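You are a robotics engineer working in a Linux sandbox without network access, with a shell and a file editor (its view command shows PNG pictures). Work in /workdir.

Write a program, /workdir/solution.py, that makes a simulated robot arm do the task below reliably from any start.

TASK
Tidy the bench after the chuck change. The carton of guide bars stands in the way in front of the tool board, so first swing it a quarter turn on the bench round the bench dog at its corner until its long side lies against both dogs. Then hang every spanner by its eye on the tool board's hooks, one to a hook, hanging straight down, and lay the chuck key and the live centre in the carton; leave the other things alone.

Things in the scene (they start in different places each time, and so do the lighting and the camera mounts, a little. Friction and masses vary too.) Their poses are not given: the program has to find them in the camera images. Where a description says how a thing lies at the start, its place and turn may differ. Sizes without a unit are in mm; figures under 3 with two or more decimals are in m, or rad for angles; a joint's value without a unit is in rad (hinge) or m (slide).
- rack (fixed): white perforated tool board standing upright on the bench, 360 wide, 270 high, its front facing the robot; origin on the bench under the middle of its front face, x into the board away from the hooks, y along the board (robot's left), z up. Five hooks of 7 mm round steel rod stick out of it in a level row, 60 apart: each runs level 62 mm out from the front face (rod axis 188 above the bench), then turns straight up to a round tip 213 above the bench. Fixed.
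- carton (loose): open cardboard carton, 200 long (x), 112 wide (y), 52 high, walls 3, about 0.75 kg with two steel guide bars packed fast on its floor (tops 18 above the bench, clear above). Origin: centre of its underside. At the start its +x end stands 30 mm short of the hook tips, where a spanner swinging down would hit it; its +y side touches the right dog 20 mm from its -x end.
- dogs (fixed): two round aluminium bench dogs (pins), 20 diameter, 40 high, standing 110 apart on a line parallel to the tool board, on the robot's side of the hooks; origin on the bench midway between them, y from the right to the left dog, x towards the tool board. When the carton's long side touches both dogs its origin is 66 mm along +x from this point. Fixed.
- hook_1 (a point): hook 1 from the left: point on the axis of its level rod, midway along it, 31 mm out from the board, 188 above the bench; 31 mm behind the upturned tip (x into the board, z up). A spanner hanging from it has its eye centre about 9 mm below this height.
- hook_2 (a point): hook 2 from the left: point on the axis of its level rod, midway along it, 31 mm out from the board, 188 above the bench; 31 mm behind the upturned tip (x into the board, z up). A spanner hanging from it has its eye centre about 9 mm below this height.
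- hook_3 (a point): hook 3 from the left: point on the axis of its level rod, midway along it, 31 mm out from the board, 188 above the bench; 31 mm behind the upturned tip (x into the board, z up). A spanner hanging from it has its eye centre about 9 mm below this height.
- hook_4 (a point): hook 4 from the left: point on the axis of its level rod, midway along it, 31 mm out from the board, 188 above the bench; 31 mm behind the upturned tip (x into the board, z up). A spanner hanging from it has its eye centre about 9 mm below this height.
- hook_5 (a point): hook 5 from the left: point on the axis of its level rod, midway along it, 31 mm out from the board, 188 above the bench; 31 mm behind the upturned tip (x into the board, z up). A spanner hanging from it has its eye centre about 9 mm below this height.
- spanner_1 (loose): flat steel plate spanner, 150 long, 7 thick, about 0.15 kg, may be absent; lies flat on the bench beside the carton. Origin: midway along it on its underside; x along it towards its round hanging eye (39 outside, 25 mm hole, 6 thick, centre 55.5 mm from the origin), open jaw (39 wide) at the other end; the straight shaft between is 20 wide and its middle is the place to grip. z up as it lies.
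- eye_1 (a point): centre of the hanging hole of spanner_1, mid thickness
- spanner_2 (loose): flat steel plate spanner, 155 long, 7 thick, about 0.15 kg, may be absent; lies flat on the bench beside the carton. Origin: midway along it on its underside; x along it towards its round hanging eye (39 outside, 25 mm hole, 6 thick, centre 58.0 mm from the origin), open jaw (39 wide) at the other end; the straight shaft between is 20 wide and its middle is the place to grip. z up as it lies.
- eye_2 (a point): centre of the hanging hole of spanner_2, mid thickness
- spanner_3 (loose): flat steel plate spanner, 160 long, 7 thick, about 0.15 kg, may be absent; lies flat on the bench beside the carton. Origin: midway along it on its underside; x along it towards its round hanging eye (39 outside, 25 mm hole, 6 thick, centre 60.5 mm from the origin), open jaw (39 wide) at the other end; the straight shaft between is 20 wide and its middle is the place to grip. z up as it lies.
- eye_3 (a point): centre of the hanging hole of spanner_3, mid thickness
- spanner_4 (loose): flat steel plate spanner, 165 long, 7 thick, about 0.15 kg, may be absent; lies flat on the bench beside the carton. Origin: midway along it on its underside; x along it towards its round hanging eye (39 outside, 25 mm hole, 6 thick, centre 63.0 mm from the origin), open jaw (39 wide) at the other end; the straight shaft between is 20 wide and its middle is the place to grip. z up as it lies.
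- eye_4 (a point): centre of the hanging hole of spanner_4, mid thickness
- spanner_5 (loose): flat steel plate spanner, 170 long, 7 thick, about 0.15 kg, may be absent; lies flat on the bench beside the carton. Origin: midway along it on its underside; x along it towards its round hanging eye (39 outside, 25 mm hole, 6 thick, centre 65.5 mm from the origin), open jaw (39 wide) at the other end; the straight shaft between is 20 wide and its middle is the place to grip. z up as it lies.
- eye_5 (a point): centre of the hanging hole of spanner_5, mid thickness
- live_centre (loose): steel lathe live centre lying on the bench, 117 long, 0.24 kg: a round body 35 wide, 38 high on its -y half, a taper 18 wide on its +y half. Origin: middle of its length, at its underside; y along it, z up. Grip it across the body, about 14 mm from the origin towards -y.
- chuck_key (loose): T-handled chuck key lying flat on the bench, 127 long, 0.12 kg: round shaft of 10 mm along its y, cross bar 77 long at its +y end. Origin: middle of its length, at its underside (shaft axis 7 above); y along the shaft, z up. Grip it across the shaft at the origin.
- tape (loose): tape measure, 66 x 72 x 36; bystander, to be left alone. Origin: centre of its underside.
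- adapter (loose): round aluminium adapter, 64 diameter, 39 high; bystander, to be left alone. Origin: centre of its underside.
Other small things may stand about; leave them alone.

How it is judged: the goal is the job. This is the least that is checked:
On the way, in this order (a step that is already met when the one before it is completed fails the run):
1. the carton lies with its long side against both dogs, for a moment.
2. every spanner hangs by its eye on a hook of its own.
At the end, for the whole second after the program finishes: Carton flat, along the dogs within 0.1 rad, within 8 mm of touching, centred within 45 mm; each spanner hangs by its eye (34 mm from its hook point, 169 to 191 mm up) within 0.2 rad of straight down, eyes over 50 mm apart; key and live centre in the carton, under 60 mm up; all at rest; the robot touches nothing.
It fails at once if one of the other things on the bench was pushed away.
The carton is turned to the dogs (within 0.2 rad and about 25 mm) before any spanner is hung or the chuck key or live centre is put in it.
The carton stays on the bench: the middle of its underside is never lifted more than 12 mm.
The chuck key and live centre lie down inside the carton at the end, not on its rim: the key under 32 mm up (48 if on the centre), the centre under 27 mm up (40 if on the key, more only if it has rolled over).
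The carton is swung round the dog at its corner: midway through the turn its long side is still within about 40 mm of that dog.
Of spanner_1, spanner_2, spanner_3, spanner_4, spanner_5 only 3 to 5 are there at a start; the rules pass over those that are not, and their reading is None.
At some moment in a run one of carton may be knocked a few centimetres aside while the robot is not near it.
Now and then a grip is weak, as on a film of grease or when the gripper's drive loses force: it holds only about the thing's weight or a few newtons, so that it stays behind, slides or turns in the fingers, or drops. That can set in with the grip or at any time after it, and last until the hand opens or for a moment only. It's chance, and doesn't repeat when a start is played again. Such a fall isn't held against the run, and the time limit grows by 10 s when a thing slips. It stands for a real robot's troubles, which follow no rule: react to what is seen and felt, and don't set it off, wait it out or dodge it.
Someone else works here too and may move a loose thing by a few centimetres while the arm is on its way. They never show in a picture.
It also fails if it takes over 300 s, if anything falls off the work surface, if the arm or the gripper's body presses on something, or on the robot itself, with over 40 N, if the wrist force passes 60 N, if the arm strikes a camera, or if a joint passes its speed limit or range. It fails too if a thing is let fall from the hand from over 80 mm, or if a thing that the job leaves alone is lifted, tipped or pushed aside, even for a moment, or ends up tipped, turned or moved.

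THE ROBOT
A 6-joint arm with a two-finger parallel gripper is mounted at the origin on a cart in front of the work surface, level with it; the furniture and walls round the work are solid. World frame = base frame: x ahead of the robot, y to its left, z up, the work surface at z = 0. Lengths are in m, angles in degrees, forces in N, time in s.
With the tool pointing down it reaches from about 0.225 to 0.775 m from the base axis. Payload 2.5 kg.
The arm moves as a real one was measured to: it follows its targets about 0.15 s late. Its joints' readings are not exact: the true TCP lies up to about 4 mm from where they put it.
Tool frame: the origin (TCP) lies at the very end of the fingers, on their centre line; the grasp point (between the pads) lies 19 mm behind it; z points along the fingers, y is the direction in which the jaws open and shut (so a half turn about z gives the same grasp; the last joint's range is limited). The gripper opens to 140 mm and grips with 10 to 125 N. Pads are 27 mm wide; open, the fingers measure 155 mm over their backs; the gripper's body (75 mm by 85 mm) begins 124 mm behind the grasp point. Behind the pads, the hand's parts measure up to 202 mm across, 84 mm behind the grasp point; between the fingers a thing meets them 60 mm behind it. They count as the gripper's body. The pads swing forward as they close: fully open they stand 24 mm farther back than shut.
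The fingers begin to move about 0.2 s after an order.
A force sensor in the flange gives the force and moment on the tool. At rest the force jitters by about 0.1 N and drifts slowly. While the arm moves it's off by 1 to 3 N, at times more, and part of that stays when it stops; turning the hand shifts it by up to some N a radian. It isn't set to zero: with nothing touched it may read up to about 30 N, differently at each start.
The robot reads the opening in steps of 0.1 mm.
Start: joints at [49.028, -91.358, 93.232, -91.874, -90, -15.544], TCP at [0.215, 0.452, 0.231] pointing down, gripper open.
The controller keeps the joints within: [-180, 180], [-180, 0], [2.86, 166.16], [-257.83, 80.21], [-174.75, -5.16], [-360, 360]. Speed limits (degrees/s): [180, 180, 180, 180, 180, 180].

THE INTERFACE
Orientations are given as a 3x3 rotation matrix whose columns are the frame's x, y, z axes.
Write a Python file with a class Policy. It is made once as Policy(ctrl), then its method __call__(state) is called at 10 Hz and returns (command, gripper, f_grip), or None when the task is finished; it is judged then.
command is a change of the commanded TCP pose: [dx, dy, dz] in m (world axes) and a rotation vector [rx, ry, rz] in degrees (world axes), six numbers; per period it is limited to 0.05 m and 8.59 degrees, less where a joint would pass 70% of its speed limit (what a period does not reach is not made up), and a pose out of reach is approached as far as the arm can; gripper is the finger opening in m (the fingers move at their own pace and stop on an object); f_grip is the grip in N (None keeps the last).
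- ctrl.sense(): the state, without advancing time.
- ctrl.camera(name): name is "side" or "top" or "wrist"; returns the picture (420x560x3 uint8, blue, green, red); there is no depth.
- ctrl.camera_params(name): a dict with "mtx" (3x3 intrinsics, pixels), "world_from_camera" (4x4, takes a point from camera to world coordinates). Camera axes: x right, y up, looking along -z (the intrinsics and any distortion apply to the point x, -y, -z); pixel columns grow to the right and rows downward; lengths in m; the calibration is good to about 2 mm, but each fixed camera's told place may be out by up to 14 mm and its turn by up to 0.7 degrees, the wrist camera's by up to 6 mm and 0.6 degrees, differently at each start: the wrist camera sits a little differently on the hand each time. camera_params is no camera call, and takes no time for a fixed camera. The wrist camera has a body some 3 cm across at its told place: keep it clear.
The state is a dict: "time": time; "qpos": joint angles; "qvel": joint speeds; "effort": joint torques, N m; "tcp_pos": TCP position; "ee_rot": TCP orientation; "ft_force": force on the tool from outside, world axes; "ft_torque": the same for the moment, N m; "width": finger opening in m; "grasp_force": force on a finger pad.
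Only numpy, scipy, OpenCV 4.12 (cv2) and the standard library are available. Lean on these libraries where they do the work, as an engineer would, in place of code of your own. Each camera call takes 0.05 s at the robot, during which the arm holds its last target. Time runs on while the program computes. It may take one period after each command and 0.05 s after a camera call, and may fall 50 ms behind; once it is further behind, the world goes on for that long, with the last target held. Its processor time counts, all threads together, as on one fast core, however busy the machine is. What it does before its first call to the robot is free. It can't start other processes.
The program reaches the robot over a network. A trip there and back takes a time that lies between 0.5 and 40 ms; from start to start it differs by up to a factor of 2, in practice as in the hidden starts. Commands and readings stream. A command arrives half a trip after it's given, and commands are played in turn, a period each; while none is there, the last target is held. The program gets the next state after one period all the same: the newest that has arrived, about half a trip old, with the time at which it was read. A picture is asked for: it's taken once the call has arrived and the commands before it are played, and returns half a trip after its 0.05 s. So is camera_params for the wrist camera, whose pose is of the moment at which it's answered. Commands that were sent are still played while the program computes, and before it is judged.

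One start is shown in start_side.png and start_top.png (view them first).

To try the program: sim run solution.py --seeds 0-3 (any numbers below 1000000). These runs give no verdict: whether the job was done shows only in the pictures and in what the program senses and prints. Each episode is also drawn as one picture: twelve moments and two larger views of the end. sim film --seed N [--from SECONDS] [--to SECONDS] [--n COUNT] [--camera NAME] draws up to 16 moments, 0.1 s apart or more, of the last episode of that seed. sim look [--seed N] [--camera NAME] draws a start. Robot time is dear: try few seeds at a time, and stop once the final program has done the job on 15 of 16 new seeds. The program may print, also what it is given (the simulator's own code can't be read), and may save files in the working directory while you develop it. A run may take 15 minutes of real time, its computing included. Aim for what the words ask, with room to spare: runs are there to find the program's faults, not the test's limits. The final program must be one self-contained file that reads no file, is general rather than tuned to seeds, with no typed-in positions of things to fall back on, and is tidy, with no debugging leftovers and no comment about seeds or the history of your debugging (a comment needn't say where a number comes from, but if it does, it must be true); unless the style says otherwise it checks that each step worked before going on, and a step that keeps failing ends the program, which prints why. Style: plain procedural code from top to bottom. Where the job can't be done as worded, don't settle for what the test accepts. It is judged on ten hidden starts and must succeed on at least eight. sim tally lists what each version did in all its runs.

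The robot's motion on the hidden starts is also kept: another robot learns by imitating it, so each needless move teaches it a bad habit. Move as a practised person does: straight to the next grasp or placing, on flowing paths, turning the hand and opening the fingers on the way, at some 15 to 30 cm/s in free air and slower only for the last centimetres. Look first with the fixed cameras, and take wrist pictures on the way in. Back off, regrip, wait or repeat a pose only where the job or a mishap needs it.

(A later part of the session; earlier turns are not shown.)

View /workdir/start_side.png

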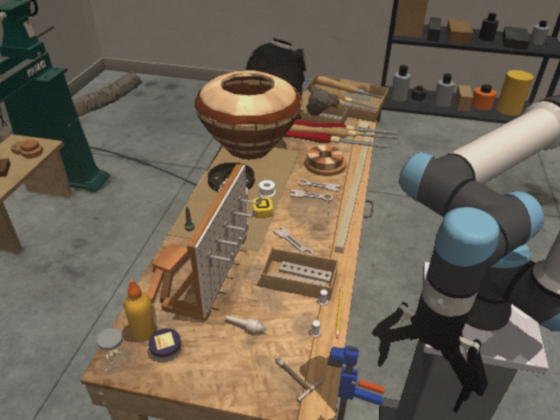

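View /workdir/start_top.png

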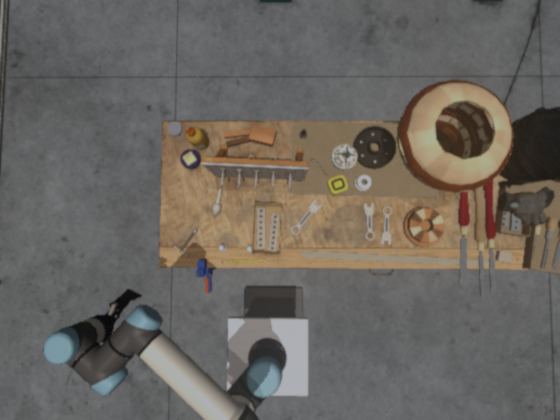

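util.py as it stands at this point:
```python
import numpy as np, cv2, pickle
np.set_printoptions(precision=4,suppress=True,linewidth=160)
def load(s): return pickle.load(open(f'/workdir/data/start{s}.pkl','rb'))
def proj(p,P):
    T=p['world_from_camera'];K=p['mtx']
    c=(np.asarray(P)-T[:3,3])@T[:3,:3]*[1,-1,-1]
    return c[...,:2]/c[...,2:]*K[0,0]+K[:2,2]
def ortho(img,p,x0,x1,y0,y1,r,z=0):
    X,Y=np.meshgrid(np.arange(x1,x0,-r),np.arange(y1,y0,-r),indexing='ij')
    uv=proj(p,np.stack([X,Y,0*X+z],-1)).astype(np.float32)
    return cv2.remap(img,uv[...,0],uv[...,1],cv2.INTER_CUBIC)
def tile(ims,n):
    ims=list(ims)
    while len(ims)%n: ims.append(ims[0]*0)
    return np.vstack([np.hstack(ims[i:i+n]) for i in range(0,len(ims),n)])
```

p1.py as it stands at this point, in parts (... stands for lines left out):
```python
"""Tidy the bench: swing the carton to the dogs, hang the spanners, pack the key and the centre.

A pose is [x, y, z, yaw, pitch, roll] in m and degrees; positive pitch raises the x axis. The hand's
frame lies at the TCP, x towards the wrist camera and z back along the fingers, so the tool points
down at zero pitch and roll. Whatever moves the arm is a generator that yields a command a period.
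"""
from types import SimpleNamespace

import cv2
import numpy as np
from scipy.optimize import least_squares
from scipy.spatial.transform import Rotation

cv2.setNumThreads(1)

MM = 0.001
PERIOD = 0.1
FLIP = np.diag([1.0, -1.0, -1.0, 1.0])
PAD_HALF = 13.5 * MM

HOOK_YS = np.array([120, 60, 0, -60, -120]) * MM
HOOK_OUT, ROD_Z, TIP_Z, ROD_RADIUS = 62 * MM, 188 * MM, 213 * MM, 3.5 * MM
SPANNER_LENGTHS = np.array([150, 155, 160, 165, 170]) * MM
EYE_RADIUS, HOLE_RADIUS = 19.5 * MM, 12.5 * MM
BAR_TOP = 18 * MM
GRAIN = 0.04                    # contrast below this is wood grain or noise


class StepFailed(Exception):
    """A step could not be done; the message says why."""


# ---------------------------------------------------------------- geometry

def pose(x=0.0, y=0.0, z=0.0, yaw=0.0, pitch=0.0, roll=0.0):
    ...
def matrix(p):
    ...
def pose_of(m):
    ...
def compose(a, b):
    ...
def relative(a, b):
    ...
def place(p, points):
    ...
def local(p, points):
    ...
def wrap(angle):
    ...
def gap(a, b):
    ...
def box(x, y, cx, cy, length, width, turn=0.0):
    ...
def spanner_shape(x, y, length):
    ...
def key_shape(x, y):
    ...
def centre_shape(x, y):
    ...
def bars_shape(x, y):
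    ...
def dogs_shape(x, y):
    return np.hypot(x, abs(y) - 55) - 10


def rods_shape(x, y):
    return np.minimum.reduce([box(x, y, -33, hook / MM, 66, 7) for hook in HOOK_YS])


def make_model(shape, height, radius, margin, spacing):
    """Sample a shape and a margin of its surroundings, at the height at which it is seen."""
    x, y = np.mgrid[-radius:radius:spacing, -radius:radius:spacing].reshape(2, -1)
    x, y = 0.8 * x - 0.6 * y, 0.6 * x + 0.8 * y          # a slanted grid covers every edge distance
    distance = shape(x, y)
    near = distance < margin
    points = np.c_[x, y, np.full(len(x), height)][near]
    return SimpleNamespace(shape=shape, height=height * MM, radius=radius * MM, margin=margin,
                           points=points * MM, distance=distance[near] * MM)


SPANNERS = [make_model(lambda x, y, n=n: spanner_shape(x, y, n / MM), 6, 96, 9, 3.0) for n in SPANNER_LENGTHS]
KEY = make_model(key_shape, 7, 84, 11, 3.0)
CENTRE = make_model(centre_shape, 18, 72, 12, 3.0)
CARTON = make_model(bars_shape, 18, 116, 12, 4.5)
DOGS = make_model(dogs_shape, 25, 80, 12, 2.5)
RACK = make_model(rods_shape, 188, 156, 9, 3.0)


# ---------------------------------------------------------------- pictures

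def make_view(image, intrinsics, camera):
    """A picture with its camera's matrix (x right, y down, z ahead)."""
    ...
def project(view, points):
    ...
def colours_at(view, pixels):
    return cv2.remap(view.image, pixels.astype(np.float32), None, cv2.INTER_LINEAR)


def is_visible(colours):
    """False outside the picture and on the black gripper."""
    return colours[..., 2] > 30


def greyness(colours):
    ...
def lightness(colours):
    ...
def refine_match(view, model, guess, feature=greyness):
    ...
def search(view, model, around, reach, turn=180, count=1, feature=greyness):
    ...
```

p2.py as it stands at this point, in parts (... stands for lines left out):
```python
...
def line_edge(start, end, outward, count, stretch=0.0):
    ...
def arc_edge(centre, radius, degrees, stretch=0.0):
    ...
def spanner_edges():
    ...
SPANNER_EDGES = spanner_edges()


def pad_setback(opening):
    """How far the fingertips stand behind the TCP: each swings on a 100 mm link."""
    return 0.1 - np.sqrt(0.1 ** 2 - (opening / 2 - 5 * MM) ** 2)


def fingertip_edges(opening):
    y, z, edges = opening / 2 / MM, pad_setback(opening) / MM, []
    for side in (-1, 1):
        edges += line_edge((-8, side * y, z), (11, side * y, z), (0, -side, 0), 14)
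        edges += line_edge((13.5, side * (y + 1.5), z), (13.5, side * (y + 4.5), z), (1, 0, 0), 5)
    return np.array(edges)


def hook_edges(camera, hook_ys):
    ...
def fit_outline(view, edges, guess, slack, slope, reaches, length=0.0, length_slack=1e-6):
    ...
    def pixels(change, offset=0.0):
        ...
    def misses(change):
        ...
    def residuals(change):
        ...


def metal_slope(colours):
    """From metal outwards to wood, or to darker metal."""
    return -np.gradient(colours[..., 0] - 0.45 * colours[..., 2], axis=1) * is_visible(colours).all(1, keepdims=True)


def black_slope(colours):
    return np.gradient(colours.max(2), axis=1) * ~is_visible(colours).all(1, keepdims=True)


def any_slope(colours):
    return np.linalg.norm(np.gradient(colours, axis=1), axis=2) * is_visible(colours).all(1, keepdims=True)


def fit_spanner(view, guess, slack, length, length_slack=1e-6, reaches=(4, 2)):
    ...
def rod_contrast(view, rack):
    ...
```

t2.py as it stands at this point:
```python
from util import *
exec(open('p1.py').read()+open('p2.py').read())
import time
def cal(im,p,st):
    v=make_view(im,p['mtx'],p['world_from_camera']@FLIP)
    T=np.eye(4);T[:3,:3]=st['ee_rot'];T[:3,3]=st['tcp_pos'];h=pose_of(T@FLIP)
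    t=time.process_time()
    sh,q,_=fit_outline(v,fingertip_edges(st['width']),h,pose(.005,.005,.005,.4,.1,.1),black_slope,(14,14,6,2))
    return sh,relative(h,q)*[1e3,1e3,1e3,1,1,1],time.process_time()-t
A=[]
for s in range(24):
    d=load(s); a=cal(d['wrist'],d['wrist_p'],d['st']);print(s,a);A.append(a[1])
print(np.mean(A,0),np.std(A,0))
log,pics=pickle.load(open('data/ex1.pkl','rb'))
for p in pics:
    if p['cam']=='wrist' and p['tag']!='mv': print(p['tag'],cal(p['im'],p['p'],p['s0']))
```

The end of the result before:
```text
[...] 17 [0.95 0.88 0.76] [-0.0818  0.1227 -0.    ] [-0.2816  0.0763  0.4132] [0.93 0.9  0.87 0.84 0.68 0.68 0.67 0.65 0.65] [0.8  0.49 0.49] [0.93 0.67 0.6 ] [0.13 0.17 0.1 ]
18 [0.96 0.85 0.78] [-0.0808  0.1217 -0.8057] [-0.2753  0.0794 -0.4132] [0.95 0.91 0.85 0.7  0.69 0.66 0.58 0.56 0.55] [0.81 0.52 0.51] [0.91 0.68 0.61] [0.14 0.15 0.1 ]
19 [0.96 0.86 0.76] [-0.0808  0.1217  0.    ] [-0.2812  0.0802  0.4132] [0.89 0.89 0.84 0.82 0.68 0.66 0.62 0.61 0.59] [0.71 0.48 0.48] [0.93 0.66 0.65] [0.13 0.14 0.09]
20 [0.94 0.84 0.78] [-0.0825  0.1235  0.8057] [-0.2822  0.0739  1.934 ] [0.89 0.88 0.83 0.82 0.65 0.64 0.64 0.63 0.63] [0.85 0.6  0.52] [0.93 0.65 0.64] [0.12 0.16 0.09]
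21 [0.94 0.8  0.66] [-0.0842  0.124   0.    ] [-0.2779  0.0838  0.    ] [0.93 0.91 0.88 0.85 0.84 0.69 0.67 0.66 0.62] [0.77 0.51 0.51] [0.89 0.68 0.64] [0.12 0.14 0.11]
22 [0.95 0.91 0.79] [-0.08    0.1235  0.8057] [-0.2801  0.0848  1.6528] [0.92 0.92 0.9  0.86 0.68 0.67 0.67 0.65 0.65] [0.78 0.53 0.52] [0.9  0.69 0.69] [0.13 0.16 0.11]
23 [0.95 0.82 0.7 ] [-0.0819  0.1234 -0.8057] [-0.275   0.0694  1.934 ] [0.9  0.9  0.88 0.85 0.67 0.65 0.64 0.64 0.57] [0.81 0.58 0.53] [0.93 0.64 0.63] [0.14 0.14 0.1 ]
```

```bash
cd /workdir; python3 - <<'E'
from util import *
for s in range(24):
    im=load(s)['wrist']; print(s,im[390:410,250:320].mean((0,1)).round(),im[245:255,165:172].mean((0,1)).round(),im[170:200,520:550].mean((0,1)).round())
cv2.imwrite('pics/a.png',tile([load(s)['wrist'] for s in (1,9,11,13,20,23)],3))
print(load(0)['wrist'][240,174:188,1],load(3)['wrist'][240,174:188,1])
E
```

View /workdir/pics/a.png

```text
0 [21. 18. 19.] [21. 19. 19.] [149. 204. 235.]
1 [21. 20. 20.] [22. 19. 20.] [164. 216. 244.]
2 [17. 15. 14.] [16. 14. 14.] [155. 217. 246.]
3 [21. 20. 19.] [22. 21. 19.] [159. 219. 246.]
4 [12. 10. 10.] [27. 24. 24.] [137. 187. 212.]
5 [10.  9. 10.] [11.  9.  9.] [151. 218. 247.]
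6 [14. 13. 12.] [13. 11. 12.] [159. 218. 245.]
7 [13. 12. 12.] [13. 11. 12.] [149. 193. 220.]
8 [13. 12. 12.] [13. 11. 12.] [144. 200. 229.]
9 [16. 13. 13.] [50. 49. 48.] [148. 192. 218.]
10 [22. 20. 20.] [21. 20. 21.] [152. 206. 235.]
11 [32. 29. 30.] [26. 21. 22.] [155. 213. 245.]
12 [16. 13. 14.] [17. 15. 15.] [163. 219. 245.]
13 [22. 20. 19.] [44. 45. 46.] [160. 217. 244.]
14 [20. 18. 19.] [39. 41. 43.] [152. 207. 238.]
15 [14. 12. 13.] [61. 58. 57.] [147. 202. 227.]
16 [15. 14. 14.] [42. 39. 38.] [142. 190. 222.]
17 [18. 16. 16.] [17. 16. 16.] [143. 213. 246.]
18 [20. 18. 18.] [19. 19. 18.] [146. 211. 244.]
19 [18. 17. 16.] [68. 74. 72.] [159. 219. 247.]
20 [25. 25. 24.] [44. 46. 49.] [145. 201. 235.]
21 [17. 14. 15.] [14. 12. 12.] [156. 214. 244.]
22 [12. 12. 11.] [12. 12. 11.] [135. 181. 208.]
23 [32. 30. 32.] [20. 16. 17.] [147. 216. 248.]
[ 18  23  22  15  21  27  66 112 153 166 167 165 168 170] [ 19  22  23  35  88 151 181 189 189 183 182 181 185 187]
```

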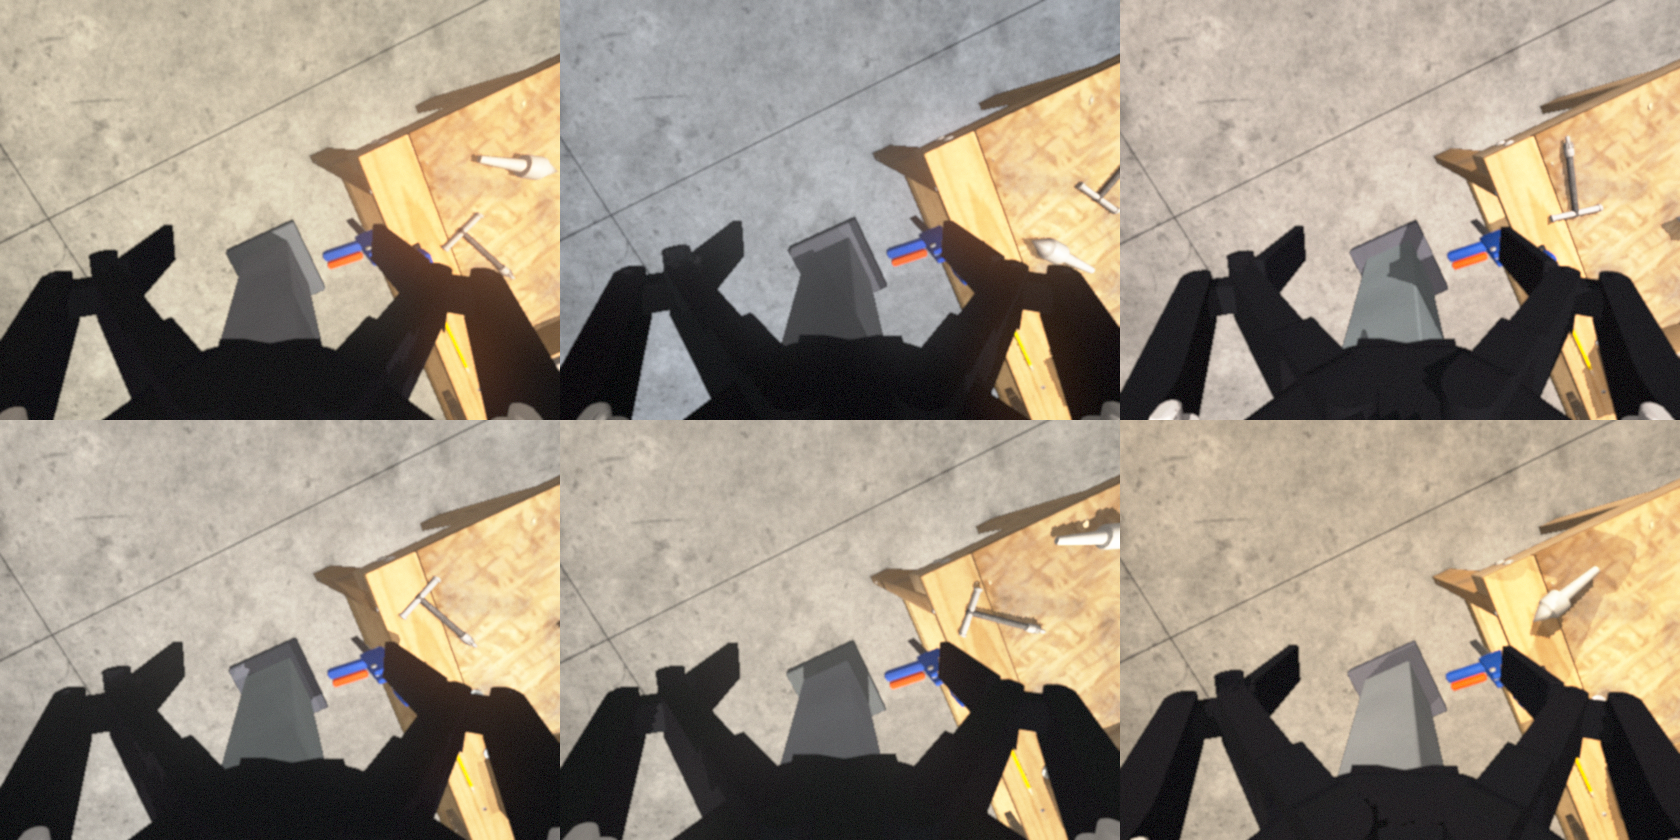

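```bash
cd /workdir; python3 - <<'E'
s=open('p1.py').read()
s=s.replace("    return cv2.remap(view.image, pixels.astype(np.float32), None, cv2.INTER_LINEAR)","    return np.maximum(cv2.remap(view.image, pixels.astype(np.float32), None, cv2.INTER_LINEAR), 0)")
s=s.replace('''"""False outside the picture and on the black gripper."""
    return colours[..., 2] > 30''','''"""False outside the picture and on the hand."""
    return colours[..., 2] > 15''')
open('p1.py','w').write(s)
s=open('p2.py').read()
s=s.replace("    y, z, edges = opening / 2 / MM, pad","    y, z, edges = opening / 2 / MM + 0.55, pad")
s=s.replace("def fingertip_edges(opening):\n",'def fingertip_edges(opening):\n    """Inner and end edges of the pads, which look about a millimetre farther apart than they read."""\n')
s=s.replace("return np.gradient(colours.max(2), axis=1) * ~is_visible(colours).all(1, keepdims=True)",
'''light = colours.max(2)
    from_black = np.roll(light, 7, axis=1) < np.minimum(light.min(1, keepdims=True) + 25, 110)
    from_black[:, :7] = True
    return np.gradient(light, axis=1) * from_black''').replace("def black_slope(colours):\n",'def black_slope(colours):\n    """From a black finger outwards to anything lighter."""\n')
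open('p2.py','w').write(s)
E
cat > p3.py <<'E'
# ---------------------------------------------------------------- the cameras

def hand_matrix(state):
    m = np.eye(4)
    m[:3, :3], m[:3, 3] = state["ee_rot"], state["tcp_pos"]
    return m @ FLIP


def fixed_view(robot, name):
    image, params = robot.ctrl.camera(name), robot.ctrl.camera_params(name)
    return make_view(image, params["mtx"], robot.correction[name] @ params["world_from_camera"] @ FLIP)


def wrist_view(robot, hide_hand=True):
    """A wrist picture with the hand's pose at the moment it was taken, 0.05 s before the call returns."""
    before = robot.ctrl.sense()
    image = robot.ctrl.camera("wrist")
    after = robot.ctrl.sense()
    start, end = pose_of(hand_matrix(before)), pose_of(hand_matrix(after))
    hand = compose(start, relative(start, end) * (1 - 0.05 / max(after["time"] - before["time"], 0.05)))
    view = make_view(image, robot.intrinsics, matrix(hand) @ robot.mount)
    view.hand, view.opening = hand, before["width"]
    if hide_hand:
        y, z = view.opening / 2 / MM, pad_setback(view.opening) / MM
        pad = [(14, y, z), (14, y + 9, z), (14, y, z + 68), (14, y + 14, z + 68)]
        link = [(19, y + 3, z + 68), (15, y + 28, z + 40), (19, 68 + y / 2, 105), (19, 60, 160), (19, 8, 140)]
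        body = [(39, 0, 140), (39, 45, 140), (39, 0, 200), (39, 45, 200)]
        for part in (pad, link, body):
            for side in (-1, 1):
                corners = np.r_[np.multiply(part, (1, side, 1)), np.multiply(part, (-1, side, 1))] * MM
                outline = cv2.convexHull(project(view, place(hand, corners)).round().astype(np.int32))
                cv2.fillConvexPoly(view.image, outline, (-1e5,) * 3)
    return view


def calibrate_wrist(robot):
    """Find how the wrist camera sits on the hand from where it sees the open fingertips."""
    view = wrist_view(robot, hide_hand=False)
    share, hand, _ = fit_outline(view, fingertip_edges(view.opening), view.hand,
                                 pose(5 * MM, 5 * MM, 5 * MM, 0.4, 0.1, 0.1), black_slope, (14, 14, 6, 2))
    if share > 0.8:
        robot.mount = np.linalg.inv(matrix(hand)) @ view.camera
    return share > 0.8


def track(view, model, guess, reach=0.06, turn=40):
    """Find a thing at or near where it was; None if it is not seen."""
    score, found = refine_match(view, model, guess)
    if score < 0.8:
        score, found = max([(score, found)] + search(view, model, guess, reach, turn, 2), key=lambda m: m[0])
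    return found if score > model.least else None


# ---------------------------------------------------------------- moving the arm

def joint_angles(hand):
    """Elbow-up joint angles of the UR5e arm for a hand pose, in degrees."""
    m = matrix(hand)
    back = m[:3, 2]
    wrist = m[:3, 3] + 0.3434 * back
    base = np.arctan2(wrist[1], wrist[0]) - np.arcsin(min(1, 0.1333 / np.hypot(*wrist[:2])))
    out, side = np.array([np.cos(base), np.sin(base), 0]), np.array([-np.sin(base), np.cos(base), 0])
    lean = np.arctan2(-back @ out, back[2])
    x, z = wrist @ out - 0.0997 * np.cos(lean), wrist[2] - 0.0997 * np.sin(lean) - 0.1625
    elbow = np.arccos(np.clip((x * x + z * z - 0.425 ** 2 - 0.3922 ** 2) / (2 * 0.425 * 0.3922), -1, 1))
    shoulder = -np.arctan2(z, x) - np.arctan2(0.3922 * np.sin(elbow), 0.425 + 0.3922 * np.cos(elbow))
    return np.degrees([base, shoulder, elbow, -np.pi / 2 - lean - shoulder - elbow,
                       -np.arccos(-back @ side), -np.arctan2(m[:3, 0] @ side, m[:3, 1] @ side)])


def step(robot, target):
    """One period towards a target. Averaging the last targets rounds corners and ramps the speed."""
    robot.target = target
    robot.recent = robot.recent[1:] + [target]
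    smooth = np.mean(robot.recent, axis=0)
    turn = Rotation.from_matrix(matrix(smooth)[:3, :3] @ matrix(robot.sent)[:3, :3].T).as_rotvec(degrees=True)
    command, robot.sent = np.r_[smooth[:3] - robot.sent[:3], turn], smooth
    yield command, robot.opening, robot.grip
    robot.state = robot.ctrl.sense()
    robot.force = robot.state["ft_force"] - robot.free_force
    if np.linalg.norm(robot.force) < 5:
        robot.free_force = robot.free_force + 0.25 * robot.force
    else:
        robot.free_force = robot.free_force + 0.02 * robot.force
    if robot.held_width and robot.state["width"] < robot.held_width:
        robot.held_width = 0
        raise Mishap("it slipped out of the fingers")
    if robot.guarded and np.linalg.norm(robot.force) > BUMP_FORCE:
        raise Mishap("the hand met something")


def halt(robot, shift=(0, 0, 0)):
    """Drop the rest of the motion and stay where the arm is now, plus a shift."""
    here = pose_of(hand_matrix(robot.state)) + pose(*shift)
    here[3] = robot.sent[3] + wrap(here[3] - robot.sent[3])
    way_back = here - robot.sent
    share = min(1, 6 / (np.linalg.norm(way_back[3:]) + 1e-9), 0.02 / (np.linalg.norm(way_back[:3]) + 1e-9))
    robot.target = robot.sent + share * way_back
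    robot.recent = [robot.target] * len(robot.recent)


def hold(robot, periods):
    for _ in range(periods):
        yield from step(robot, robot.target)


def curve(*controls):
    """Poses along the Bezier curve with these control poses."""
    return BPoly(np.array(controls)[:, None], [0, 1])(np.linspace(0, 1, 25))


def follow(robot, path, speed=FREE_SPEED, turn_rate=TURN_RATE):
    """Move through a list of poses within the speed, the turn rate and the joints' speed."""
    path = np.vstack([robot.target, path])
    moves, joints = np.diff(path, axis=0), wrap(np.diff([joint_angles(p) for p in path], axis=0))
    times = np.r_[0, np.cumsum(np.maximum.reduce([np.linalg.norm(moves[:, :3], axis=1) / speed,
                                                  np.linalg.norm(moves[:, 3:], axis=1) / turn_rate,
                                                  abs(joints).max(1) / JOINT_RATE]) + 1e-9)]
    for target in interp1d(times, path, axis=0)(np.linspace(0, times[-1], int(np.ceil(times[-1] / PERIOD)) + 1)[1:]):
        yield from step(robot, target)


def move(robot, goal, speed=FREE_SPEED):
    yield from follow(robot, np.linspace(robot.target, goal, 5), speed)


def turned_near(p, yaw):
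    """The same pose with its yaw written within half a turn of another."""
    return p + pose(yaw=yaw + wrap(p[3] - yaw) - p[3])


def clearance(robot, hands, load=()):
    """Least distance of the hand, its camera and a load's spheres from the rack and what hangs on it."""
    half = robot.opening / 2 / MM
    fingers = [(0, half + 2, 12, 15), (0, half + 8, 40, 18), (0, half + 12, 70, 22),
               (0, 42 + half / 2, 105, 24), (0, 42 + half / 4, 140, 26)]
    spheres = np.vstack([fingers, np.multiply(fingers, (1, -1, 1, 1)), (67, 0, 223, 22), (0, 0, 165, 46),
                         (0, 0, 200, 46), (0, 0, 235, 46), (0, 0, 280, 50), (0, 0, 340, 65), *load]) * MM
    x, y, z = local(robot.rack, np.array([place(hand, spheres[:, :3]) for hand in hands])).T
    blocks = [(0, 0.03, -0.18, 0.18, 0, 0.27)]
    for hook, at in enumerate(HOOK_YS):
        blocks.append((-HOOK_OUT - ROD_RADIUS, 0, at - ROD_RADIUS, at + ROD_RADIUS, ROD_Z - ROD_RADIUS, TIP_Z))
        if hook in robot.hung:
            blocks.append((-0.055, -0.02, at - EYE_RADIUS, at + EYE_RADIUS, 0.025, 0.2))
    return min((np.sqrt((x - x.clip(x0, x1)) ** 2 + (y - y.clip(y0, y1)) ** 2 + (z - z.clip(z0, z1)) ** 2)
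                - spheres[:, 3:]).min() for x0, x1, y0, y1, z0, z1 in blocks)


def route(robot, goal, arrive=(0, 0, 0.06), load=()):
    """A flowing path over the things on the bench, bowed away from the rack no more than it needs."""
    start = robot.target
    second, third = start + (goal - start) * [0, 0, 0, 0.2, 0.5, 0.5], goal + pose(*arrive)
    second[2] = max(start[2], min(start[2] + 0.12, 0.2))
    wanted = min(MARGIN, clearance(robot, [start, goal], load) - 2 * MM)
    for bow in np.arange(0, 0.2, 0.03):
        path = curve(start, second - pose(bow), third - pose(bow), goal)
        if clearance(robot, path, load) > wanted:
            return path
    raise StepFailed("there is no clear way past the rack")


def set_down(robot, goal):
    """Cover the last millimetres slowly, and ease off if the hand or its load lands early."""
    for command in chain(move(robot, goal, 0.025), hold(robot, 4)):
        yield command
        if robot.ctrl.sense()["ft_force"][2] - robot.free_force[2] > 6:
            robot.state = robot.ctrl.sense()
            halt(robot, (0, 0, 0.8 * MM))
            robot.guarded = False
            yield from hold(robot, 3)
            robot.guarded = True
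            return


def close_on(robot, width, grip):
    """Close the fingers and check that they hold something of about this width."""
    robot.opening, robot.grip = 0.0, grip
    yield from hold(robot, 3)
    for _ in range(12):
        before = robot.state["width"]
        yield from hold(robot, 1)
        if before - robot.state["width"] < 0.3 * MM:
            break
    if not 0.5 * width - MM < robot.state["width"] < 1.2 * width + 4 * MM:
        raise Mishap(f"the fingers closed to {robot.state['width'] / MM:.0f} mm, not {width / MM:.0f}")
    robot.held_width = 0.5 * width - MM


def let_go(robot, opening):
    robot.opening, robot.held_width = opening, 0
    for _ in range(10):
        yield from hold(robot, 1)
        if robot.state["width"] > opening - 4 * MM:
            break


def attempt(robot, name, action, tries=4):
    """Run a step, and after a mishap get the hand clear and run it again."""
    for _ in range(tries):
        try:
            return (yield from action(robot))
        except Mishap as mishap:
            reason = mishap
            print(f"{robot.state['time']:.1f} s, {name}: {reason}")
            yield from get_clear(robot)
    raise StepFailed(f"{name} failed {tries} times, last because {reason}")


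def get_clear(robot):
    robot.guarded, robot.held_width = False, 0
    push = np.linalg.norm(robot.force)
    if push > 10:
        halt(robot, robot.force / push * 3 * MM)
    yield from hold(robot, 4)
    yield from let_go(robot, max(robot.opening, robot.state["width"] + 0.015))
    if robot.target[2] < 0.1:
        yield from move(robot, turned_near(compose(robot.target, pose(z=0.07)), robot.target[3]), 0.15)
    robot.guarded = True


# ---------------------------------------------------------------- the first look

def survey(robot):
    """Find the carton, the dogs and the rack in the top picture."""
    top = fixed_view(robot, "top")
    score, carton = search(top, CARTON, pose(np.mean(REACH)), (np.ptp(REACH) / 2, REACH[1] / 2), 30, 3)[0]
    if score < CARTON.least:
        raise StepFailed("the carton is not seen")
    score, dogs = search(top, DOGS, compose(carton, pose(-0.08, 0.121)), 0.07, 25, 3)[0]
    if score < DOGS.least:
        raise StepFailed("the dogs are not seen")
    racks = search(top, RACK, compose(dogs, pose(0.272, -0.121)), (0.02, 0.12), 3, 5, lightness)
    robot.carton, robot.dogs = carton, dogs
    robot.rack = max((rack for _, rack in racks), key=lambda rack: rod_contrast(top, rack))
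    robot.rack[3] = dogs[3]


def first_approach(robot):
    """Head for the carton, and on the way tie the wrist camera to the hand and the top camera to the arm."""
    calibrated = calibrate_wrist(robot)
    path = curve(robot.target, wall_grip(robot, robot.carton) + pose(z=0.13))
    yield from follow(robot, path[:19])
    if not (calibrate_wrist(robot) or calibrated):
        raise StepFailed("the wrist camera does not see the fingertips")
    robot.opening = WALL_OPENING
    yield from follow(robot, path[19:])
    for _ in range(4):
        dogs = track(wrist_view(robot), DOGS, robot.dogs, 0.04, 4)
        if dogs is not None:
            break
        yield from hold(robot, 2)
    else:
        raise StepFailed("the wrist camera does not see the dogs")
    shift = pose(*(dogs - robot.dogs)[:2])
    robot.correction["top"] = matrix(shift)
    robot.dogs, robot.carton, robot.rack = dogs, robot.carton + shift, robot.rack + shift


# ---------------------------------------------------------------- the carton

def right_dog(robot):
    return place(robot.dogs, (0, -0.055, 0))


def wall_grip(robot, carton):
    """Hand pose on the carton's long wall, at a place that stays clear of both dogs."""
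    along = np.clip((local(carton, right_dog(robot))[0] + 0.055) / 2, -0.02, 0.02)
    return turned_near(compose(carton, pose(along, 54.5 * MM, 30 * MM)), 45)


def is_seated(robot, carton):
    x, y, _, yaw, _, _ = relative(robot.dogs, carton)
    return abs(x - 0.066) < 4.5 * MM and abs(y) < 0.03 and abs(yaw - 90) < 3


def swing_carton(robot):
    """Take the carton by its wall, lead it round the right dog and press it against both dogs."""
    robot.opening = WALL_OPENING
    above = wall_grip(robot, robot.carton) + pose(z=0.07)
    if gap(robot.target, above) > 0.06:
        yield from follow(robot, route(robot, above))
    for height, speed in ((0.06, 0.2), (0.035, 0.1)):
        yield from move(robot, wall_grip(robot, robot.carton) + pose(z=height), speed)
        before = robot.carton
        look_at_carton(robot, wrist_view(robot))
    grip = wall_grip(robot, robot.carton)
    if gap(before, robot.carton) > 4 * MM:
        yield from move(robot, grip + pose(z=0.035), 0.15)
        yield from hold(robot, 2)
    yield from move(robot, grip, 0.08)
    yield from hold(robot, 2)
    yield from close_on(robot, 3 * MM, 60)

    dog, in_carton = right_dog(robot), relative(robot.carton, grip)
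    start, end = local(robot.carton, dog), np.array([-0.055, 0.069, 0])
    path = []
    for share in np.linspace(0, 1, 25):
        yaw = robot.carton[3] + share * wrap(robot.dogs[3] + 90 - robot.carton[3])
        dog_in_carton = start + (end - start) * [share, min(1, 4 * share), 0]
        path.append(compose(compose(pose(*dog, yaw), pose(*-dog_in_carton)), in_carton))
    yield from follow(robot, path, 0.1, 45)
    yield from hold(robot, 3)

    yield from let_go(robot, 8 * MM)                      # a loose wall can settle against both dogs
    away = matrix(robot.dogs)[:3, 0]
    for _ in range(8):
        yield from step(robot, robot.target - pose(*away * 1.1 * MM))
        if robot.force @ away > 9:
            break
    halt(robot, away * MM)
    robot.opening = WALL_OPENING
    yield from hold(robot, 2)
    robot.carton = compose(robot.dogs, pose(0.066, yaw=90))
    yield from move(robot, robot.target + pose(z=0.07), 0.2)
    look_at_carton(robot, wrist_view(robot))
    if not is_seated(robot, robot.carton):
        raise Mishap("the carton does not lie against the dogs")


def look_at_carton(robot, view):
    carton = track(view, CARTON, robot.carton, 0.08)
    if carton is None:
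        carton = track(view, CARTON, compose(robot.dogs, pose(0.08, -0.06, yaw=50)), 0.12, 80)
    if carton is None:
        raise Mishap("the carton is not seen")
    robot.carton = carton


def keep_carton_seated(robot):
    """Put the carton back if the top camera shows that it has been knocked aside."""
    carton = track(fixed_view(robot, "top"), CARTON, robot.carton, 0.08)
    if carton is not None and (gap(carton, robot.carton) > 5 * MM or abs(carton[3] - robot.carton[3]) > 3):
        robot.carton = carton
    if not is_seated(robot, robot.carton):
        print(f"{robot.state['time']:.1f} s: the carton has been moved")
        yield from attempt(robot, "putting the carton back", swing_carton)


# ---------------------------------------------------------------- the spanners

def find_all(robot, view, model, count):
    """Every thing of a kind on the bench between the dogs and the rack, best match first."""
    middle = pose(*(robot.dogs[:2] + robot.rack[:2]) / 2 * [1, 0])
    things = []
    for score, found in search(view, model, middle, (0.15, 0.55), 180, count):
        if score > model.least and all(gap(found, other) > 0.025 for other in things):
            things.append(found)
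    return things


def spanner_grip(spanner, lean):
    """Hand pose on the shaft, camera over the eye, leaning towards the eye with the pads just off the bench."""
    height = 0.9 * MM + PAD_HALF * abs(np.sin(np.radians(lean)))
    return compose(spanner, pose((-4 - 0.3 * lean) * MM, 0, height, pitch=-lean))


def choose_lean(robot, spanner):
    """The more the hand leans at the grip, the less it has to tip at the hook."""
    for lean in range(20, -31, -5):
        grip = spanner_grip(spanner, lean)
        way_in = [grip + pose(z=z) for z in (0, 0.03, 0.06)]
        extent = np.linalg.norm(place(grip, [(0.067, 0, 0.223), (0, 0, 0.34)])[:, :2], axis=1).max()
        if extent < REACH[1] and joint_angles(way_in[-1])[2] > 30 and clearance(robot, way_in) > MARGIN:
            return lean
    raise StepFailed("a spanner lies where the hand cannot get at it")


def measure_spanner(robot, view, guess, length=None):
    """Pose and length of a lying spanner; its apparent size gives its height as the arm reads it."""
    rough = track(view, SPANNERS[2], guess * [1, 1, 1, 1, 0, 0])
    if rough is None:
        raise Mishap("the spanner is not where it was")
    slack = pose(3 * MM, 3 * MM, 2 * MM, 2, 0.3, 0.3)
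    if length is None:
        _, rough, length = fit_spanner(view, rough, slack, SPANNER_LENGTHS[2], 8 * MM, (7, 4, 2))
        length = SPANNER_LENGTHS[abs(SPANNER_LENGTHS - length).argmin()]
    share, spanner, _ = fit_spanner(view, rough, slack, length)
    if share < 0.5:
        raise Mishap("the spanner's outline is not clear")
    return spanner, length


def pick_spanner(robot, spanner):
    """Grip and lift a spanner: (its pose in the hand, its length)."""
    robot.opening = SPANNER_OPENING
    lean = choose_lean(robot, spanner)
    grip = turned_near(spanner_grip(spanner, lean), robot.target[3] / 2)
    yield from follow(robot, route(robot, grip + pose(z=0.06)))
    for height, speed in ((0.03, 0.1), (0.008, 0.06)):
        spanner, length = measure_spanner(robot, wrist_view(robot), spanner)
        before, grip = grip, turned_near(spanner_grip(spanner, lean), grip[3])
        if gap(before, grip) > 0.012:
            lean = choose_lean(robot, spanner)
            grip = turned_near(spanner_grip(spanner, lean), grip[3])
            yield from move(robot, grip + pose(z=0.04), 0.15)
        yield from move(robot, grip + pose(z=height), speed)
    spanner, length = measure_spanner(robot, wrist_view(robot), spanner, length)
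    before, grip = grip, turned_near(spanner_grip(spanner, lean), grip[3])
    if gap(before, grip) > 6 * MM:
        raise Mishap("the spanner has been moved")
    yield from set_down(robot, grip)
    yield from close_on(robot, 20 * MM, 80)
    in_hand = relative(robot.target, spanner) * [1, 0, 1, 0, 1, 0]
    yield from move(robot, robot.target + pose(z=0.04), 0.15)
    return in_hand, length


def spanner_in_hand(view, in_hand, length):
    """Measure how the spanner sits in the fingers; they leave it free only to slide and to pitch."""
    slack = pose(4 * MM, MM, 1.5 * MM, 1, 3, 0.5)
    share, spanner, _ = fit_spanner(view, compose(view.hand, in_hand), slack, length, reaches=(8, 4, 2))
    if share < 0.4:
        raise Mishap("the spanner has shifted in the fingers")
    return relative(view.hand, spanner)


def measure_rack(robot, view):
    free = np.delete(HOOK_YS, robot.hung)
    rough = robot.rack
    if not robot.rack_measured:
        rough = max((compose(rough, pose(y=y * MM)) for y in range(-20, 21, 2)), key=lambda p: rod_contrast(view, p))
    share, rack, _ = fit_outline(view, hook_edges(local(rough, view.camera[:3, 3]), free), rough,
                                 pose(8 * MM, 3 * MM, 3 * MM, 1, 0.2, 0.4), any_slope, (4, 4, 2))
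    if share > 0.5:
        robot.rack, robot.rack_measured = rack, True


def hand_for_eye(robot, hook, in_hand, length, beyond, height, slant):
    """Hand pose that puts the eye so many mm beyond the hook's upturn and above its rod, the spanner slanting."""
    eye = matrix(robot.rack) @ matrix(pose(beyond * MM - HOOK_OUT, HOOK_YS[hook], ROD_Z + height * MM, pitch=slant))
    eye_in_hand = pose(*place(in_hand, (length / 2 - EYE_RADIUS, 0, 3.5 * MM)), pitch=in_hand[4])
    return pose_of(eye @ np.linalg.inv(matrix(eye_in_hand)))


def hang_spanner(robot):
    """Hang the spanner nearest the rack; False if none is left on the bench."""
    spanners = find_all(robot, fixed_view(robot, "top"), SPANNERS[2], 14)
    free = [hook for hook in range(len(HOOK_YS)) if hook not in robot.hung]
    if not spanners or not free:
        return False
    hook = free[-min(len(spanners), len(free))]
    in_hand, length = yield from pick_spanner(robot, min(spanners, key=lambda p: gap(p, robot.rack)))

    def hand(*eye):
        return hand_for_eye(robot, hook, in_hand, length, *eye)

    load = [(*place(in_hand, (x, 0, 0)) / MM, 20) for x in (-0.065, 0.065)]
    yield from follow(robot, route(robot, hand(-35, 52, 20), (-0.03, 0, 0), load))
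    for eye in ((-15, 50, 20), (0, 42, 20)):
        yield from move(robot, hand(*eye), 0.06)
        view = wrist_view(robot)
        in_hand = spanner_in_hand(view, in_hand, length)
        if not robot.hung:
            measure_rack(robot, view)
    if not robot.rack_measured:
        raise Mishap("the wrist camera does not see the hooks")

    upright = min(88, MOST_TIP + in_hand[4])
    yield from follow(robot, [hand(0, 36, 20), hand(0, 12, 24)], 0.06)
    yield from follow(robot, [hand(*eye) for eye in curve((0, 12, 24), (0, 0, 45), (10, 0, 60), (20, -2, upright))],
                      0.12, 50)
    yield from move(robot, hand(24, -7, upright), 0.03)
    yield from hold(robot, 3)
    yield from let_go(robot, SPANNER_OPENING)
    yield from move(robot, compose(robot.target, pose(z=0.05)), 0.15)
    robot.hung.append(hook)
    return True


# ---------------------------------------------------------------- the chuck key and the live centre

def choose_tool_grip(robot, tool, lying):
    """The hand's pose on the tool: upright if there is room, and the nearer way round."""
    for lean in (0, 10, -10, 20, -20, 30, -30):
        height = tool.grip_height + PAD_HALF * abs(np.sin(np.radians(lean)))
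        for yaw in sorted((90, -90), key=lambda yaw: abs(wrap(lying[3] + yaw - robot.target[3]))):
            on_tool = pose(0, tool.grip_along, height, yaw, lean)
            if clearance(robot, [compose(lying, on_tool) + pose(z=z) for z in (0, 0.04, 0.08)]) > MARGIN:
                return on_tool
    raise StepFailed(f"the {tool.name} lies where the hand cannot get at it")


def pack_tool(robot, tool):
    """Pick a tool off the bench and lay it on the guide bars."""
    found = find_all(robot, fixed_view(robot, "top"), tool.model, 4)
    if not found:
        raise Mishap(f"the {tool.name} is not seen")
    robot.opening = tool.width + 0.028
    lying = found[0]
    on_tool = choose_tool_grip(robot, tool, lying)
    grip = turned_near(compose(lying, on_tool), robot.target[3])
    yield from follow(robot, route(robot, grip + pose(z=0.08)))
    for height, speed in ((0.05, 0.1), (0.008, 0.08)):
        lying = track(wrist_view(robot), tool.model, lying)
        if lying is None:
            raise Mishap(f"the {tool.name} is not where it was")
        before, grip = grip, turned_near(compose(lying, on_tool), grip[3])
        if gap(before, grip) > 0.012:
            on_tool = choose_tool_grip(robot, tool, lying)
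            grip = turned_near(compose(lying, on_tool), grip[3])
            yield from move(robot, grip + pose(z=0.06), 0.15)
        yield from move(robot, grip + pose(z=height), speed)
    yield from set_down(robot, grip)
    yield from close_on(robot, tool.width, 60)
    yield from move(robot, robot.target + pose(z=0.05), 0.15)

    x, y, z, yaw, _, _ = tool.in_carton
    spot = min((compose(p, on_tool) for p in (tool.in_carton, pose(-x, y, z, -yaw))[:1]),
               key=lambda p: abs(wrap(compose(robot.carton, p)[3] - grip[3])))
    goal = turned_near(compose(robot.carton, spot), grip[3])
    yield from follow(robot, route(robot, goal + pose(z=0.055)))
    yield from move(robot, goal + pose(z=0.006), 0.1)
    yield from set_down(robot, goal)
    yield from let_go(robot, tool.width + 0.014)
    yield from move(robot, robot.target + pose(z=0.07), 0.2)


TOOLS = [
    SimpleNamespace(name="chuck key", model=KEY, width=10 * MM, grip_along=0.0, grip_height=1.5 * MM,
                    in_carton=pose(-0.018, -0.018, BAR_TOP, 74)),
    SimpleNamespace(name="live centre", model=CENTRE, width=35 * MM, grip_along=-14 * MM, grip_height=6 * MM,
                    in_carton=pose(0.028, 0.001, BAR_TOP, 90)),
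]


# ---------------------------------------------------------------- the job

def start_robot(ctrl):
    state, wrist = ctrl.sense(), ctrl.camera_params("wrist")
    hand = pose_of(hand_matrix(state))
    return SimpleNamespace(
        ctrl=ctrl, state=state, target=hand, sent=hand, recent=[hand] * 4, opening=state["width"], grip=60,
        held_width=0, guarded=True, free_force=state["ft_force"], force=np.zeros(3),
        intrinsics=wrist["mtx"], mount=np.linalg.inv(matrix(hand)) @ wrist["world_from_camera"] @ FLIP,
        correction={"top": np.eye(4), "side": np.eye(4)}, hung=[], rack_measured=False)


def tidy_bench(ctrl):
    robot = start_robot(ctrl)
    try:
        survey(robot)
        yield from first_approach(robot)
        yield from attempt(robot, "swinging the carton", swing_carton)
        while (yield from attempt(robot, "hanging a spanner", hang_spanner)):
            pass
        yield from keep_carton_seated(robot)
        for tool in TOOLS:
            yield from attempt(robot, f"packing the {tool.name}", lambda robot: pack_tool(robot, tool))
        yield from hold(robot, 5)
    except (StepFailed, Mishap) as failure:
        print(f"Stopped at {robot.state['time']:.1f} s: {failure}")


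class Policy:
    def __init__(self, ctrl):
        self.job = tidy_bench(ctrl)

    def __call__(self, state):
        return next(self.job, None)
E
python3 - <<'E'
s=open('p1.py').read()
s=s.replace("from types","from itertools import chain\nfrom types").replace("from scipy.optimize","from scipy.interpolate import BPoly, interp1d\nfrom scipy.optimize")
s=s.replace("PAD_HALF = 13.5 * MM\n","""PAD_HALF = 13.5 * MM
REACH = (0.225, 0.775)
FREE_SPEED, TURN_RATE, JOINT_RATE = 0.28, 80, 110
BUMP_FORCE = 25
MARGIN = 15 * MM                # room kept between the hand and the rack
WALL_OPENING, SPANNER_OPENING = 28 * MM, 40 * MM
""")
s=s.replace('''class StepFailed''','''class Mishap(Exception):
    """Something went wrong that another try may put right."""


class StepFailed''')
s=s.replace("margin, spacing):","margin, spacing, least):").replace("margin=margin,","margin=margin, least=least,").replace('at the height at which it is seen."""','at its height; least is the lowest good match."""')
s=s.replace("96, 9, 3.0)","96, 9, 3.0, 0.74)").replace("84, 11, 3.0)","84, 11, 3.0, 0.64)").replace("72, 12, 3.0)","72, 12, 3.0, 0.76)").replace("12, 4.5)","12, 4.5, 0.7)").replace("12, 2.5)","12, 2.5, 0.6)").replace("156, 9, 3.0)","156, 9, 3.0, 0.4)")
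open('solution.py','w').write(s+open('p2.py').read()+open('p3.py').read())
E
cat > devtail.py <<'E'

# ---- development logging
import pickle as _pk, sys as _sys
np.set_printoptions(precision=1,suppress=True,linewidth=170)
_L=dict(pics=[],log=[],views=[]); _R=[None]
def _f(a):
    if isinstance(a,np.ndarray) and a.shape==(6,): return str(a*[1e3,1e3,1e3,1,1,1])
    if isinstance(a,(tuple,list)): return '('+', '.join(_f(b) for b in a)+')'
    if isinstance(a,float): return '%.4f'%a
    return str(a)
_L['txt']=[]
def _note(*a): _L['txt'].append('%.1f v%d '%(_R[0].state['time'],len(_L['views'])-1)+' '.join(a))
def _trace(n):
    f=globals()[n]
    def g(*a,**k):
        r=f(*a,**k); _note(n,'<'+_sys._getframe(1).f_code.co_name,_f(r)); return r
    globals()[n]=g
for _n in ('fit_outline','track','choose_lean','find_all','spanner_in_hand','choose_tool_grip','is_seated','is_hanging','stripe_contrast','choose_spanner_grip'):
    if _n in globals(): _trace(_n)
def _keep(n):
    f=globals()[n]
    def g(*a,**k):
        v=f(*a,**k); d=dict(vars(v)); d['image']=_L['pics'].pop(); d.update(t=_R[0].state['time'],by=_sys._getframe(1).f_code.co_name,kind=n,**{k:getattr(_R[0],k,None) for k in('rack','dogs','carton')},hung=list(_R[0].hung)); _L['views'].append(d); return v
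    globals()[n]=g
for _n in ('wrist_view','fixed_view','top_view'):
    if _n in globals(): _keep(_n)
_sr=start_robot
def start_robot(c):
    _R[0]=_sr(c); return _R[0]
class _C:
    def __init__(s,c): s.c=c; s.sense=c.sense; s.camera_params=c.camera_params
    def camera(s,n):
        im=s.c.camera(n); _L['pics'].append(im); return im
def _inject(names,st,r): return r
_P=Policy
class Policy:
    def __init__(s,c): s.c=c; s.p=_P(_C(c))
    def __call__(s,st):
        try: r=s.p(st)
        except Exception:
            import traceback; print(traceback.format_exc()); r=None
        g=s.p.job; names=[]
        while g is not None and hasattr(g,'gi_code'): names.append(g.gi_code.co_name); g=g.gi_yieldfrom
        _L['log'].append((st,_R[0].sent,_R[0].force,names))
        if r is None:
            _L['end']={n:(s.c.camera(n),s.c.camera_params(n)) for n in('top','side','wrist')}
            k='%.6f'%s.c.camera_params('top')['world_from_camera'][0][3]; print('KEY',k,'hung',_R[0].hung)
            _pk.dump(_L,open('/workdir/data/r_%s.pkl'%k,'wb'))
            return r
        return _inject(names,st,r)
E
cat > run.sh <<'E'
#!/bin/bash
cd /workdir; cat solution.py devtail.py $2 > dev.py; sim run dev.py --seeds $1 > run.log; grep -v '^  printed' run.log | sed 's/(forces smoothed.*limit)//'
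python3 - <<'P'
import re,os
for b in re.split(r'\n(?=seed \d+:)','\n'+open('run.log').read()):
    m=re.match(r'seed (\d+):.*?KEY (\S+)',b,re.S)
    if m: os.rename(f'data/r_{m[2]}.pkl',f'data/run{m[1]}.pkl')
P
E
chmod +x run.sh; cat >> util.py <<'E'
def run(s): return pickle.load(open(f'/workdir/data/run{s}.pkl','rb'))
E
sed -i 's/^exec.*/from solution import */' t2.py t1.py; python3 t2.py | head -26; ./run.sh 0;  python3 -c "
from util import *
print('\n'.join(run(0)['txt']))"
```

```text
0 (np.float64(1.0), array([-3.2039, -1.3333,  1.4553,  0.3604, -0.0028,  0.0057]), 0.012358115000000058)
1 (np.float64(0.9473684210526315), array([-2.3399,  4.507 , -0.2979,  0.3512,  0.    ,  0.0046]), 0.011214904000000026)
2 (np.float64(1.0), array([-4.0572, -1.2411, -0.961 , -0.2298,  0.0025, -0.0034]), 0.01094596400000003)
3 (np.float64(1.0), array([0.3061, 0.0822, 2.4589, 0.1489, 0.0022, 0.0021]), 0.009901353999999918)
4 (np.float64(0.9736842105263158), array([ 1.5974,  0.0812, -5.1095,  0.3477,  0.0032,  0.0051]), 0.010224334000000113)
5 (np.float64(1.0), array([ 4.4458, -1.5898, -2.3376, -0.1042,  0.0027, -0.0019]), 0.009624024000000064)
6 (np.float64(1.0), array([-0.4114, -1.6502,  4.2391,  0.2997, -0.003 ,  0.0052]), 0.01064288400000013)
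7 (np.float64(1.0), array([-0.523 ,  1.3732,  1.2726,  0.3586, -0.0031,  0.0055]), 0.009845104000000049)
8 (np.float64(1.0), array([-1.422 ,  1.6398,  0.9796, -0.2634, -0.0054, -0.0051]), 0.010523523999999895)
9 (np.float64(0.9210526315789473), array([ 0.627 , -2.4928,  0.4351,  0.0918,  0.0018,  0.0007]), 0.010186824000000039)
10 (np.float64(1.0), array([-3.1939,  4.1019, -3.2481,  0.3114, -0.0005,  0.0046]), 0.012515924999999983)
11 (np.float64(1.0), array([-4.3769, -2.5123, -2.2812, -0.2484,  0.0022, -0.0071]), 0.01059212399999998)
12 (np.float64(1.0), array([ 1.8014,  0.7912,  3.7633, -0.027 ,  0.0017,  0.0003]), 0.009372834000000108)
13 (np.float64(1.0), array([ 0.2442, -3.4353,  2.0094,  0.0925, -0.0001, -0.0025]), 0.01190844499999999)
14 (np.float64(0.8947368421052632), array([-2.589 , -0.9351, -0.1485,  0.0529, -0.0012,  0.0017]), 0.01288377400000007)
15 (np.float64(1.0), array([ 0.399 ,  5.8864,  2.9511, -0.0227,  0.0011, -0.    ]), 0.011029854000000006)
16 (np.float64(0.9473684210526315), array([-3.5594,  0.9842,  1.6688,  0.0422, -0.0034, -0.0037]), 0.010823044999999976)
17 (np.float64(1.0), array([ 3.6031,  0.5956,  3.9219, -0.3335, -0.0005, -0.0088]), 0.010357963999999997)
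18 (np.float64(1.0), array([-3.4488, -0.8959,  3.6531, -0.1914,  0.0019, -0.006 ]), 0.011028103999999983)
19 (np.float64(1.0), array([-0.9155,  3.0081, -0.5822, -0.3131,  0.0004, -0.0083]), 0.009941594000000054)
20 (np.float64(1.0), array([-0.2737, -0.1012,  1.9615,  0.2476,  0.0007,  0.0043]), 0.01026725400000017)
21 (np.float64(1.0), array([ 2.0982, -0.7848,  1.5617,  0.0644, -0.0014,  0.0011]), 0.00978513400000014)
22 (np.float64(1.0), array([-1.4639, -0.9363, -2.1377,  0.2672, -0.0028,  0.003 ]), 0.0102156040000001)
23 (np.float64(1.0), array([-1.7799, -0.9741,  4.7751, -0.2806, -0.0032, -0.004 ]), 0.012140134000000025)
[-0.7682  0.1737  0.8334  0.0426 -0.0003 -0.0003] [2.3363 2.27   2.5249 0.2369 0.0024 0.0046]
start (np.float64(1.0), array([-3.1796, -1.3181,  1.4443,  0.3874, -0.0019,  0.0067]), 0.012144544999999951)
seed 0: ran (24.12 s, 0.15 s of it while the program computed)
  peaks : {'wrist_N': 11.03, 'joint_speed': 0.23}
    8.3 s, swinging the carton: the carton does not lie against the dogs
    12.8 s, swinging the carton: the carton does not lie against the dogs
    17.4 s, swinging the carton: the carton does not lie against the dogs
    21.9 s, swinging the carton: the carton does not lie against the dogs
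    Stopped at 22.7 s: swinging the carton failed 4 times, last because the carton does not lie against the dogs
    KEY 0.505916 hung []
seed 0 drawn, picture: /workdir/pics/film_28_0.png
1 run
0.0 v1 fit_outline <calibrate_wrist (1.0000, [214.5 448.1 232.6  65.    0.    0. ], 0.0000)
1.6 v2 fit_outline <calibrate_wrist (1.0000, [392.  207.6 189.3  24.4   0.   -0. ], 0.0000)
2.2 v3 track <first_approach [444.2 104.2   0.   -8.1   0.    0. ]
2.7 v4 track <look_at_carton [519.3 -18.5   0.   -3.3   0.    0. ]
3.0 v5 track <look_at_carton [519.3 -18.5   0.   -3.9   0.    0. ]
8.3 v6 track <look_at_carton [508.   99.4   0.   86.9   0.    0. ]
8.3 v6 is_seated <swing_carton False
9.1 v7 track <look_at_carton [507.3  99.4   0.   86.3   0.    0. ]
9.5 v8 track <look_at_carton [507.3  99.4   0.   86.3   0.    0. ]
12.8 v9 track <look_at_carton [509.5  99.4   0.   85.8   0.    0. ]
12.8 v9 is_seated <swing_carton False
13.7 v10 track <look_at_carton [508.8  97.9   0.   85.2   0.    0. ]
14.0 v11 track <look_at_carton [508.8  97.9   0.   85.2   0.    0. ]
17.4 v12 track <look_at_carton [509.5 100.9   0.   85.2   0.    0. ]
17.4 v12 is_seated <swing_carton False
18.2 v13 track <look_at_carton [508.8  98.6   0.   84.6   0.    0. ]
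18.6 v14 track <look_at_carton [508.8  98.6   0.   85.2   0.    0. ]
21.9 v15 track <look_at_carton [509.5 100.1   0.   85.2   0.    0. ]
21.9 v15 is_seated <swing_carton False
```

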